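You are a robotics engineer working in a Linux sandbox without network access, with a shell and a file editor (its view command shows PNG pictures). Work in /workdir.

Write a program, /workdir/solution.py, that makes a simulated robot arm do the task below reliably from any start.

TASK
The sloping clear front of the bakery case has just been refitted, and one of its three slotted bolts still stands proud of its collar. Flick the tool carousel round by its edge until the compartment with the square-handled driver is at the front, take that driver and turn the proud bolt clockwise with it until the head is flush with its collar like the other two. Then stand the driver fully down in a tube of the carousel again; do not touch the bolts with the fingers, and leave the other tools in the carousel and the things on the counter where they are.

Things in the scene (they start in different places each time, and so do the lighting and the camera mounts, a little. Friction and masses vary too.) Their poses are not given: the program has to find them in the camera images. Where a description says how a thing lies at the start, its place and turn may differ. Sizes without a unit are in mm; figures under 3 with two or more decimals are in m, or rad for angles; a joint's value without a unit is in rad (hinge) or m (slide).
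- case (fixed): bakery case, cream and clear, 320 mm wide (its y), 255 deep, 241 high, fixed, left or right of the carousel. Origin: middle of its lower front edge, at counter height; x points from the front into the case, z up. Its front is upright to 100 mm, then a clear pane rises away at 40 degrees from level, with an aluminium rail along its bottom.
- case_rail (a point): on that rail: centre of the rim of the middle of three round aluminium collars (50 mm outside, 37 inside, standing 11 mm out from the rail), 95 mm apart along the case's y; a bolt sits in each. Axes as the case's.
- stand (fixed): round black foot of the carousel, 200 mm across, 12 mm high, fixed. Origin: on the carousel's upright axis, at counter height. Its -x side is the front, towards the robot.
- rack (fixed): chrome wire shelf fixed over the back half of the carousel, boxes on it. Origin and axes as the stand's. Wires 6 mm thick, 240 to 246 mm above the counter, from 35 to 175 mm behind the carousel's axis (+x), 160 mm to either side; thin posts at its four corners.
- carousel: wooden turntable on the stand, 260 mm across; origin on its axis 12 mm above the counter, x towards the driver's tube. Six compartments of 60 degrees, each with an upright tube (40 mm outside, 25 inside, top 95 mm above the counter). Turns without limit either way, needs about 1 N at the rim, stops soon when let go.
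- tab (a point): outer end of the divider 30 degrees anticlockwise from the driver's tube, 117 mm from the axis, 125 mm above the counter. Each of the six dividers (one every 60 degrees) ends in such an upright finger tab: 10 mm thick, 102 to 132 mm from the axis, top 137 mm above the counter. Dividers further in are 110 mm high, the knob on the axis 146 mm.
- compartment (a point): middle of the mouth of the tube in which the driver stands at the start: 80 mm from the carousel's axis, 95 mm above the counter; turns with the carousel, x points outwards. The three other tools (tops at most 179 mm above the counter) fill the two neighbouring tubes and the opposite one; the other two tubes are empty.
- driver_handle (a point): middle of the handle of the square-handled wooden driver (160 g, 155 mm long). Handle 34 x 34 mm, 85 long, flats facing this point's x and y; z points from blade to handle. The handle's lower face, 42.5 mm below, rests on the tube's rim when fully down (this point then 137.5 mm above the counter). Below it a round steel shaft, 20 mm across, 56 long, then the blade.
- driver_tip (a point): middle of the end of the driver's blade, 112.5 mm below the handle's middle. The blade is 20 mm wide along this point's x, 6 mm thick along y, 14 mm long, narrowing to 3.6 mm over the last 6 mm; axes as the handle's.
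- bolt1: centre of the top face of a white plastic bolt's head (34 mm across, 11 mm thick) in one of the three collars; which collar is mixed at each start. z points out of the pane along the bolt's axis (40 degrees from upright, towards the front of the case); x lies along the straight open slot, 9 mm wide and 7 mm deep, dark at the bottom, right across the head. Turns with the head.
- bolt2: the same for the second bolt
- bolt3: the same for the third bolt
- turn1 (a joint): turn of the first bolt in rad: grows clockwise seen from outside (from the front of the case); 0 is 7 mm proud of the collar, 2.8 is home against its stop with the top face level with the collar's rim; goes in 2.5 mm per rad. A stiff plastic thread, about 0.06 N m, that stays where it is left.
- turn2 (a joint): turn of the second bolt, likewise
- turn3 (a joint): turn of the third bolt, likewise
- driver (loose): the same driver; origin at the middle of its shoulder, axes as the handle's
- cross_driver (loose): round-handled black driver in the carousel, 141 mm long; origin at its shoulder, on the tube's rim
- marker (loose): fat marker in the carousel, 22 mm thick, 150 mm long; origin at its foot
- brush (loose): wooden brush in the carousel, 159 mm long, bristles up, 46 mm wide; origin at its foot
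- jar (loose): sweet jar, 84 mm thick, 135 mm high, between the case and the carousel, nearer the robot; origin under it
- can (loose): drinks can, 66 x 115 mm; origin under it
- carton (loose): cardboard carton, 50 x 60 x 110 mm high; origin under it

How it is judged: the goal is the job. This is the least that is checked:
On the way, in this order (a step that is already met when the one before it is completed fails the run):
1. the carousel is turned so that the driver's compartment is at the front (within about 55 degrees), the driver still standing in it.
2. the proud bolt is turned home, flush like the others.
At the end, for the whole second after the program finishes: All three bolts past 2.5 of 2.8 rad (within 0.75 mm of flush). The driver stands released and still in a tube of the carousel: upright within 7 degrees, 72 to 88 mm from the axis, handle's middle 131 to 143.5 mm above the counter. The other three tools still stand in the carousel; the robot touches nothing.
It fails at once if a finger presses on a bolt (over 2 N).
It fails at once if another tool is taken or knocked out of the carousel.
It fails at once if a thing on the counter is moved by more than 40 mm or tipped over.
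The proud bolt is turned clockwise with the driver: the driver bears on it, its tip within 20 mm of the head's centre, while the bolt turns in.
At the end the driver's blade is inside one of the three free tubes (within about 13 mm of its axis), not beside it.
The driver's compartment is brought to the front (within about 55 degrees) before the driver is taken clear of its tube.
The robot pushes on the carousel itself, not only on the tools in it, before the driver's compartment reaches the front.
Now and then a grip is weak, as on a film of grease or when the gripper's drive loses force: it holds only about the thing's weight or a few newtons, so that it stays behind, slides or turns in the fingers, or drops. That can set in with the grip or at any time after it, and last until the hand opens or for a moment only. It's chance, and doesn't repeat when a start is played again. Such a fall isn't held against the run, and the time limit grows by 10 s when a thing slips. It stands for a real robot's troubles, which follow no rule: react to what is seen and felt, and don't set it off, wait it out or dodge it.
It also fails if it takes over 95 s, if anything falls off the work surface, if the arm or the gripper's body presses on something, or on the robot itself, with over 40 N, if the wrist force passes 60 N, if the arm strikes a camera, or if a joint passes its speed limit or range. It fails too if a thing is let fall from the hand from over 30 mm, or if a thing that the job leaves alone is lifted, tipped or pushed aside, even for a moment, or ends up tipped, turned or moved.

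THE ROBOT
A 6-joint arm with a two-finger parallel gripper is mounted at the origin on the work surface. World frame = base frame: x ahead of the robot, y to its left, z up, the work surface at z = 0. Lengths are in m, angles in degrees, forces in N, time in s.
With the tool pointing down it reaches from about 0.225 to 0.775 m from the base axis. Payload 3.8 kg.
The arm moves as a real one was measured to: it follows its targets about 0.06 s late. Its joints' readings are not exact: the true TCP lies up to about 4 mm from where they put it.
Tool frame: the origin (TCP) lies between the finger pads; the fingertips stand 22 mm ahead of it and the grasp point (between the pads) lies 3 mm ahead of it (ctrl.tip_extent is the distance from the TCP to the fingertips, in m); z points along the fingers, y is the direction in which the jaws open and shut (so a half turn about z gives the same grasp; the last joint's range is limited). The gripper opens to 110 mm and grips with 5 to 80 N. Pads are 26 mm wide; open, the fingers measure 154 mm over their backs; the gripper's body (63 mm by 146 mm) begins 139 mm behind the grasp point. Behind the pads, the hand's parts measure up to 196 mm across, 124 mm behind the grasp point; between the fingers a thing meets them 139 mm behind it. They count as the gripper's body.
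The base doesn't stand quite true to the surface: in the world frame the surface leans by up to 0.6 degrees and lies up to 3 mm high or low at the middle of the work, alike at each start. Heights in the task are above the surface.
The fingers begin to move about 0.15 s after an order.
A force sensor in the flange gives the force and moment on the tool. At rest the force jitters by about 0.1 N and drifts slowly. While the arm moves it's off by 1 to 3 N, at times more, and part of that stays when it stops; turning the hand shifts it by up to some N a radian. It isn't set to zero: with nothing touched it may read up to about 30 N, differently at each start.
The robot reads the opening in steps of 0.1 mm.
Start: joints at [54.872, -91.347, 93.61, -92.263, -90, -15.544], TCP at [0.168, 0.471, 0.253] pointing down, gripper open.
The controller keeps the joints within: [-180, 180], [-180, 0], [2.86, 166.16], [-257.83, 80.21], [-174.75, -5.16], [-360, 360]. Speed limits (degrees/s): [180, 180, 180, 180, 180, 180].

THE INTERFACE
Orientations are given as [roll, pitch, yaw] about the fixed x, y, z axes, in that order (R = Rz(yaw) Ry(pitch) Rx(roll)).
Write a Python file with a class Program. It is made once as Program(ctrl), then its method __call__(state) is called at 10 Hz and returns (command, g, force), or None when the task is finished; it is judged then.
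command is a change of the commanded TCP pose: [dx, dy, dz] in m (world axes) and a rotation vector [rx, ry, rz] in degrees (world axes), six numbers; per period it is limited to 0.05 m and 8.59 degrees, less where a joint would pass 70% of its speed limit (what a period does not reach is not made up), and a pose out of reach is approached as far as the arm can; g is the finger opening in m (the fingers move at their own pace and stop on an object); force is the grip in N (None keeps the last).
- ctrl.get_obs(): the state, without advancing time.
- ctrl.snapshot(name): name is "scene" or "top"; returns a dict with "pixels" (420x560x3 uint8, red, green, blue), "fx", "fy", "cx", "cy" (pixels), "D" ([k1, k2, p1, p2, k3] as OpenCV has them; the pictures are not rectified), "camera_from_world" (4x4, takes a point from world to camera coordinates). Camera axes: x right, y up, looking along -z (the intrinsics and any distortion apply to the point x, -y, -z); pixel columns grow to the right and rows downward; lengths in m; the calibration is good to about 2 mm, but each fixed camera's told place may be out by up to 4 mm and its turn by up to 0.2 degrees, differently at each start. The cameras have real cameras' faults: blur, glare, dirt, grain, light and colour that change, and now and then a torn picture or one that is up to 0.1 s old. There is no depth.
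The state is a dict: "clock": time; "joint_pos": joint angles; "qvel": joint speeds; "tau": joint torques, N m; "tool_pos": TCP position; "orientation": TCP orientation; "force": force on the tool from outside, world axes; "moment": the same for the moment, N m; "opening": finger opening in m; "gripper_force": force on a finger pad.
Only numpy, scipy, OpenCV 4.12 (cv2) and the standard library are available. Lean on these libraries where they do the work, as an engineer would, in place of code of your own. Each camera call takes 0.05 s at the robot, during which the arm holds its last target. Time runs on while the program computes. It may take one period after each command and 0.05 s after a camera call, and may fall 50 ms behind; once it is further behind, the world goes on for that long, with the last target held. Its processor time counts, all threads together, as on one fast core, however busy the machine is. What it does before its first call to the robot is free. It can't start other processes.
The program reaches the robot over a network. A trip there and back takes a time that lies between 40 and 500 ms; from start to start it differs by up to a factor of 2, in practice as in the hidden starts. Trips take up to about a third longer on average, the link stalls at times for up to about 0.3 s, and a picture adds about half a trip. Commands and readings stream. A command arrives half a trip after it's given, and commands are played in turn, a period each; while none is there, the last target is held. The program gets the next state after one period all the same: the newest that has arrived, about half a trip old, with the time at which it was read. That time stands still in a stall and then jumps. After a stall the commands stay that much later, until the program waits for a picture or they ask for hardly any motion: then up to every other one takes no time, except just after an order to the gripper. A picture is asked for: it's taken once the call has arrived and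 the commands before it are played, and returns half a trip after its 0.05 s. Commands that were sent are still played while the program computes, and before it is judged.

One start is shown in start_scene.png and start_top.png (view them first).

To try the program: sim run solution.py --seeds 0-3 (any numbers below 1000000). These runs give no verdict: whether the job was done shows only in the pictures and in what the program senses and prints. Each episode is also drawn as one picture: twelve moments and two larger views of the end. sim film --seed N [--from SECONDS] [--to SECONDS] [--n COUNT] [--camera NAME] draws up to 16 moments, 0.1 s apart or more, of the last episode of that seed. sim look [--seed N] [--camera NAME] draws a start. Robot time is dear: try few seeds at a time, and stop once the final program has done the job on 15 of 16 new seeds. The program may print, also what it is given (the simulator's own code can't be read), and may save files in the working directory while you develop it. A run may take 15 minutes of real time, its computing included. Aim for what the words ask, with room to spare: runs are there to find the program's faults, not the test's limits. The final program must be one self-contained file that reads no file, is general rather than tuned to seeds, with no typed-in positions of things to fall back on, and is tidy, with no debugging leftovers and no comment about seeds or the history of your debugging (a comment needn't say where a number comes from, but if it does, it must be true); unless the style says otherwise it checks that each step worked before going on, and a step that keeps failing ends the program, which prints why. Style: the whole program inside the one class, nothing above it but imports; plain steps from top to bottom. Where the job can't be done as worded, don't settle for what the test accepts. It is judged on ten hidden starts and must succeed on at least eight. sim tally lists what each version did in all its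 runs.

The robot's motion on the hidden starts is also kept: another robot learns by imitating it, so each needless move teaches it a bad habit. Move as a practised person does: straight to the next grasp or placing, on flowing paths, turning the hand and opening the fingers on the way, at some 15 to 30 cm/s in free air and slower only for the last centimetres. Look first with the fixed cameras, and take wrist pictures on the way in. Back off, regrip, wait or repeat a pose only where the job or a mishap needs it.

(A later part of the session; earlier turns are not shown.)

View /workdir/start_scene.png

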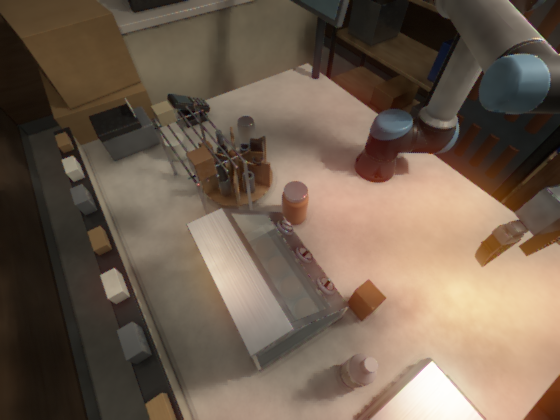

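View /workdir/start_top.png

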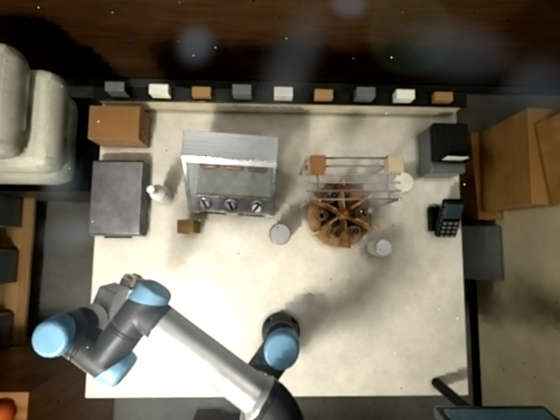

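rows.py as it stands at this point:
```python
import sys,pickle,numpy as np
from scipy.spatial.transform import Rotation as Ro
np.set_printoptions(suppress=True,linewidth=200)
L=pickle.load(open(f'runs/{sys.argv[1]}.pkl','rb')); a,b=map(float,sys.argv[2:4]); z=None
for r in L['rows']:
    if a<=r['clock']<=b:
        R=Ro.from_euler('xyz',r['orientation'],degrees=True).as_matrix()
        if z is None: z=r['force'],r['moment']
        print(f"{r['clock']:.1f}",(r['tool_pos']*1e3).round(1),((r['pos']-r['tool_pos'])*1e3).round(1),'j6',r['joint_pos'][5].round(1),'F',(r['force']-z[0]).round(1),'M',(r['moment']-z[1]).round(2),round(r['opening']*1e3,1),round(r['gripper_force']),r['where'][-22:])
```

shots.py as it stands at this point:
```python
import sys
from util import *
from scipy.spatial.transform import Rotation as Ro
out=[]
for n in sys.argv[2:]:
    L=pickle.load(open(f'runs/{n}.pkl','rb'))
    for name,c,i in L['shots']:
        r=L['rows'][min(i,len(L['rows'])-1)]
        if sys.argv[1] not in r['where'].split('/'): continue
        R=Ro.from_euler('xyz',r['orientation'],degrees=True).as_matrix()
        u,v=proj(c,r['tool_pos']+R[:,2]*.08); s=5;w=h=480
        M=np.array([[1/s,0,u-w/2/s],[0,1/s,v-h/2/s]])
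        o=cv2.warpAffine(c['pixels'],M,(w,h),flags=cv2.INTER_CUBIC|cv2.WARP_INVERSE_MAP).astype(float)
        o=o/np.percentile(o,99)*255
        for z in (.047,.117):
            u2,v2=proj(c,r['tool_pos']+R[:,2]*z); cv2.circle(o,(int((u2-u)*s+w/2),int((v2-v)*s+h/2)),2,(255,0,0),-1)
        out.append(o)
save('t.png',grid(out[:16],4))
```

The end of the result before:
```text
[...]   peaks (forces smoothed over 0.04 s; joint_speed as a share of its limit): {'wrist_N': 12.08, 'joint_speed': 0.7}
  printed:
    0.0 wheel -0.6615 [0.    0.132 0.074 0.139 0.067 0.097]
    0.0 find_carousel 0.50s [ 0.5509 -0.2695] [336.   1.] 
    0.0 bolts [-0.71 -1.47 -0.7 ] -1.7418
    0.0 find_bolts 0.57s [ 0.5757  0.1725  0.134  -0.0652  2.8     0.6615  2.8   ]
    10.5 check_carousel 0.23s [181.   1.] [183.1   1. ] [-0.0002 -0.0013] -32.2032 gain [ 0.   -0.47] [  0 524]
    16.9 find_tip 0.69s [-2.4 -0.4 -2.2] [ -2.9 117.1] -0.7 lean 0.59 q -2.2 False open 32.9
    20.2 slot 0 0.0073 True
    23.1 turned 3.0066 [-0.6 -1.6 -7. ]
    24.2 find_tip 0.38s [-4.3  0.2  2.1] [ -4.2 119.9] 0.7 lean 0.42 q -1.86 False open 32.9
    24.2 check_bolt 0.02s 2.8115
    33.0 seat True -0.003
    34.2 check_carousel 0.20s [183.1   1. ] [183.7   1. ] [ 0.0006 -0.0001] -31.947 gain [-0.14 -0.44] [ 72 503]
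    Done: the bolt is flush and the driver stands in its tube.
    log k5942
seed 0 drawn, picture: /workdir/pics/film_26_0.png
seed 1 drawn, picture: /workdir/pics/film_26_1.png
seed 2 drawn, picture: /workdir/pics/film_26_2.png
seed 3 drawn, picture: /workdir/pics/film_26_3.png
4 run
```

```bash
cd /workdir; cat > tl.py <<'E'
import sys,pickle,numpy as np
for n in sys.argv[1:]:
    R=pickle.load(open(f'runs/{n}.pkl','rb'))['rows']; o=[];w=None
    for r in R:
        if r['where']!=w: w=r['where']; o.append(f"{r['clock']:.1f} {w.replace('bring_driver_to_front','flick').replace('put_driver_back','back').replace('drive_bolt','db')}")
    print(n,' | '.join(o))
    q=np.array([r['qvel'] for r in R]); i,j=np.unravel_index(abs(q).argmax(),q.shape); print('  max qvel',q[i,j].round(),'joint',j+1,R[i]['clock'],R[i]['where'])
    J=np.array([r['joint_pos'] for r in R]); print('  ',J.min(0).round(),J.max(0).round())
E
python3 tl.py k8911 k5507 k1744 k5942;  python3 rows.py k1744 19.8 28.5 | awk 'NR%3==1'
```

View /workdir/pics/film_26_2.png

```text
k8911 0.0 flick/glide | 6.2 flick/settle | 6.3 take_driver/glide | 8.9 take_driver/await_fingers | 9.4 db/glide | 14.6 db/settle | 14.7 db/find_slot/glide | 16.1 db/find_slot/press | 17.5 db/turn_home | 21.4 db/glide | 22.2 db/settle | 22.3 back/glide | 25.3 back/settle | 25.4 back/press | 27.6 back/glide | 28.4 back/press | 30.0 let_go/await_fingers | 30.4 let_go/glide | 31.2 let_go/settle | 31.4 
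  max qvel -100.0 joint 6 5.2917 bring_driver_to_front/glide
   [ -74. -133.   85. -126.  -90. -236.] [ 55. -78. 136. -87. -51.  96.]
k5507 0.0 flick/glide | 7.5 flick/settle | 7.5 take_driver/glide | 9.9 take_driver/await_fingers | 10.4 db/glide | 13.6 db/settle | 13.7 db/find_slot/glide | 15.1 db/find_slot/settle | 15.2 db/find_slot/press | 16.9 db/turn_home | 20.3 db/glide | 21.1 db/settle | 21.2 back/glide | 25.6 back/settle | 25.7 back/press | 27.7 back/glide | 28.2 back/press | 28.6 back/glide | 29.1 back/press | 29.6 back/glide | 30.1 back/press | 30.6 back/glide | 31.4 back/press | 32.6 let_go/await_fingers | 32.9 let_go/glide | 33.7 let_go/settle | 33.8 
  max qvel -121.0 joint 6 22.5667 put_driver_back/glide
   [ -52. -123.   81. -155. -101. -120.] [ 55. -73. 131. -84. -74. 271.]
k1744 0.0 flick/glide | 6.0 flick/settle | 6.1 take_driver/glide | 8.5 take_driver/await_fingers | 9.0 db/glide | 12.0 db/settle | 12.1 db/find_slot/glide | 13.6 db/find_slot/press | 15.3 db/turn_home | 18.9 db/glide | 19.7 db/settle | 19.8 back/glide | 23.4 back/press | 25.5 back/glide | 26.3 back/press | 28.1 let_go/await_fingers | 28.5 let_go/glide | 29.3 let_go/settle | 29.4 
  max qvel -103.0 joint 6 4.8833 bring_driver_to_front/glide
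   [ -75. -118.   94. -138.  -90. -128.] [ 55. -91. 124. -85. -53.  64.]
k5942 0.0 flick/glide | 10.4 flick/settle | 10.5 take_driver/glide | 13.3 take_driver/await_fingers | 13.7 db/glide | 16.8 db/settle | 16.9 db/find_slot/glide | 18.5 db/find_slot/settle | 18.6 db/find_slot/press | 20.2 db/turn_home | 23.3 db/glide | 24.1 db/settle | 24.2 back/glide | 27.6 back/settle | 28.8 back/settle/glide | 29.2 back/press | 31.1 back/glide | 31.9 back/press | 33.0 let_go/await_fingers | 33.3 let_go/glide | 34.1 let_go/settle | 34.2 
  max qvel -125.0 joint 6 25.3583 put_driver_back/glide
   [ -52. -121.   84. -156. -100. -106.] [ 55. -77. 130. -85. -79.  92.]
19.8 [ 438.6 -321.3  264.6] [-2.6  0.7  3.1] j6 18.7 F [0. 0. 0.] M [0. 0. 0.] 31.9 70 put_driver_back/glide
20.7 [ 433.7 -316.2  270. ] [-6.9 34.1  9.4] j6 16.4 F [ 0.9 -0.5 -0.3] M [-0.18 -0.08 -0.14] 31.9 70 put_driver_back/glide
21.0 [ 426.1 -267.   280.4] [-2.5 50.5  4. ] j6 0.6 F [1.4 1.1 1.5] M [-0.29 -0.17 -0.01] 31.9 70 put_driver_back/glide
21.3 [ 423.  -201.3  285.3] [-2.5 50.3  4. ] j6 -15.1 F [-0.8  0.9  1.6] M [-0.53 -0.5  -0.01] 31.9 70 put_driver_back/glide
21.6 [ 419.8 -135.7  290.3] [-2.5 50.3  4.1] j6 -26.4 F [-0.8 -0.7 -0.3] M [-0.57 -0.91  0.04] 31.9 70 put_driver_back/glide
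21.9 [416.6 -70.1 295.4] [-2.5 50.2  3.9] j6 -38.8 F [ 2.  -2.5  2.4] M [-0.67 -1.3   0.07] 31.9 70 put_driver_back/glide
22.2 [413.4  -4.7 300.3] [-2.5 50.4  4. ] j6 -51.9 F [ 2.5 -2.1  1.6] M [-0.79 -1.78  0.1 ] 31.9 70 put_driver_back/glide
22.5 [410.3  60.8 305.3] [ 1.4 38.1 -7.7] j6 -63.2 F [ 2.2 -0.5  0.6] M [-0.62 -2.24  0.14] 31.9 70 put_driver_back/glide
22.8 [414.7 103.  288. ] [ 10.7   1.9 -38.9] j6 -70.1 F [2.6 0.4 2.8] M [-0.31 -2.46  0.15] 31.9 70 put_driver_back/glide
23.1 [426.8 104.9 239.6] [  1.2  -0.  -17.8] j6 -70.3 F [ 2.1 -1.3  1.3] M [-0.49 -2.67  0.13] 31.9 70 put_driver_back/glide
23.4 [427.9 104.9 220.2] [ 0.1  0.  -1.9] j6 -70.3 F [ 2.1 -0.2  1.4] M [-0.5  -2.57  0.12] 31.9 70 put_driver_back/press
23.7 [428.  104.9 217.1] [ 0.1 -0.  -2.9] j6 -70.3 F [ 1.9 -0.6  2. ] M [-0.51 -2.55  0.14] 31.9 70 put_driver_back/press
24.0 [428.  104.9 213.1] [ 0.1 -0.  -3. ] j6 -70.3 F [ 2.3 -0.6  1.7] M [-0.52 -2.55  0.12] 31.9 70 put_driver_back/press
24.3 [428.  104.9 209.1] [ 0.1 -0.  -3. ] j6 -70.3 F [ 2.2 -0.9  1.5] M [-0.51 -2.57  0.13] 31.9 70 put_driver_back/press
24.6 [428.  104.9 205.1] [ 0. -0. -3.] j6 -70.3 F [ 2.5 -0.6  1.6] M [-0.51 -2.56  0.12] 31.9 70 put_driver_back/press
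24.9 [428.  104.9 201.1] [ 0. -0. -3.] j6 -70.3 F [ 2.4 -0.6  1.4] M [-0.52 -2.58  0.14] 31.9 70 put_driver_back/press
25.2 [428.1 104.9 197.1] [-0.1 -0.  -3. ] j6 -70.3 F [3.4 0.3 1.6] M [-0.29 -2.98  0.13] 31.9 70 put_driver_back/press
25.5 [428.2 105.  193.2] [-0.1 -0.1 -2.2] j6 -70.3 F [3.1 0.1 1.8] M [-0.23 -3.12  0.13] 31.9 70 put_driver_back/glide
25.8 [428.  104.9 187.8] [  0.   -0.  -17.6] j6 -70.3 F [ 2.1 -0.2  1.8] M [-0.52 -2.53  0.12] 33.4 12 put_driver_back/glide
26.1 [428.  104.9 164. ] [  0.   -0.  -13.8] j6 -70.3 F [ 2.  -1.7  2.3] M [-0.52 -2.61  0.15] 33.4 12 put_driver_back/glide
26.4 [428.1 104.9 149.2] [-0.  -0.  -0.8] j6 -70.3 F [ 2.  -0.1  4.1] M [-0.47 -2.51  0.13] 33.4 12 put_driver_back/press
26.7 [428.1 104.9 147.9] [-0. -0. -2.] j6 -70.3 F [ 1.6 -0.9  4.1] M [-0.45 -2.44  0.14] 33.4 12 put_driver_back/press
27.0 [428.1 104.9 145.4] [-0.  0. -2.] j6 -70.3 F [ 1.4 -0.7  3.9] M [-0.44 -2.41  0.14] 33.4 12 put_driver_back/press
27.3 [428.1 104.9 142.9] [-0. -0. -2.] j6 -70.3 F [ 1.8 -0.4  4.4] M [-0.42 -2.38  0.14] 33.4 12 put_driver_back/press
27.6 [428.1 104.9 140.4] [-0. -0. -2.] j6 -70.3 F [ 1.4 -0.7  4.3] M [-0.41 -2.36  0.14] 33.4 12 put_driver_back/press
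27.9 [428.1 104.9 137.8] [-0. -0. -2.] j6 -70.3 F [ 1.3 -0.3  4.4] M [-0.4  -2.33  0.13] 33.4 12 put_driver_back/press
28.2 [428.  104.9 135.8] [ 0.  -0.  -0.1] j6 -70.3 F [ 1.7 -0.6  4.3] M [-0.41 -2.34  0.12] 33.4 12 let_go/await_fingers
```

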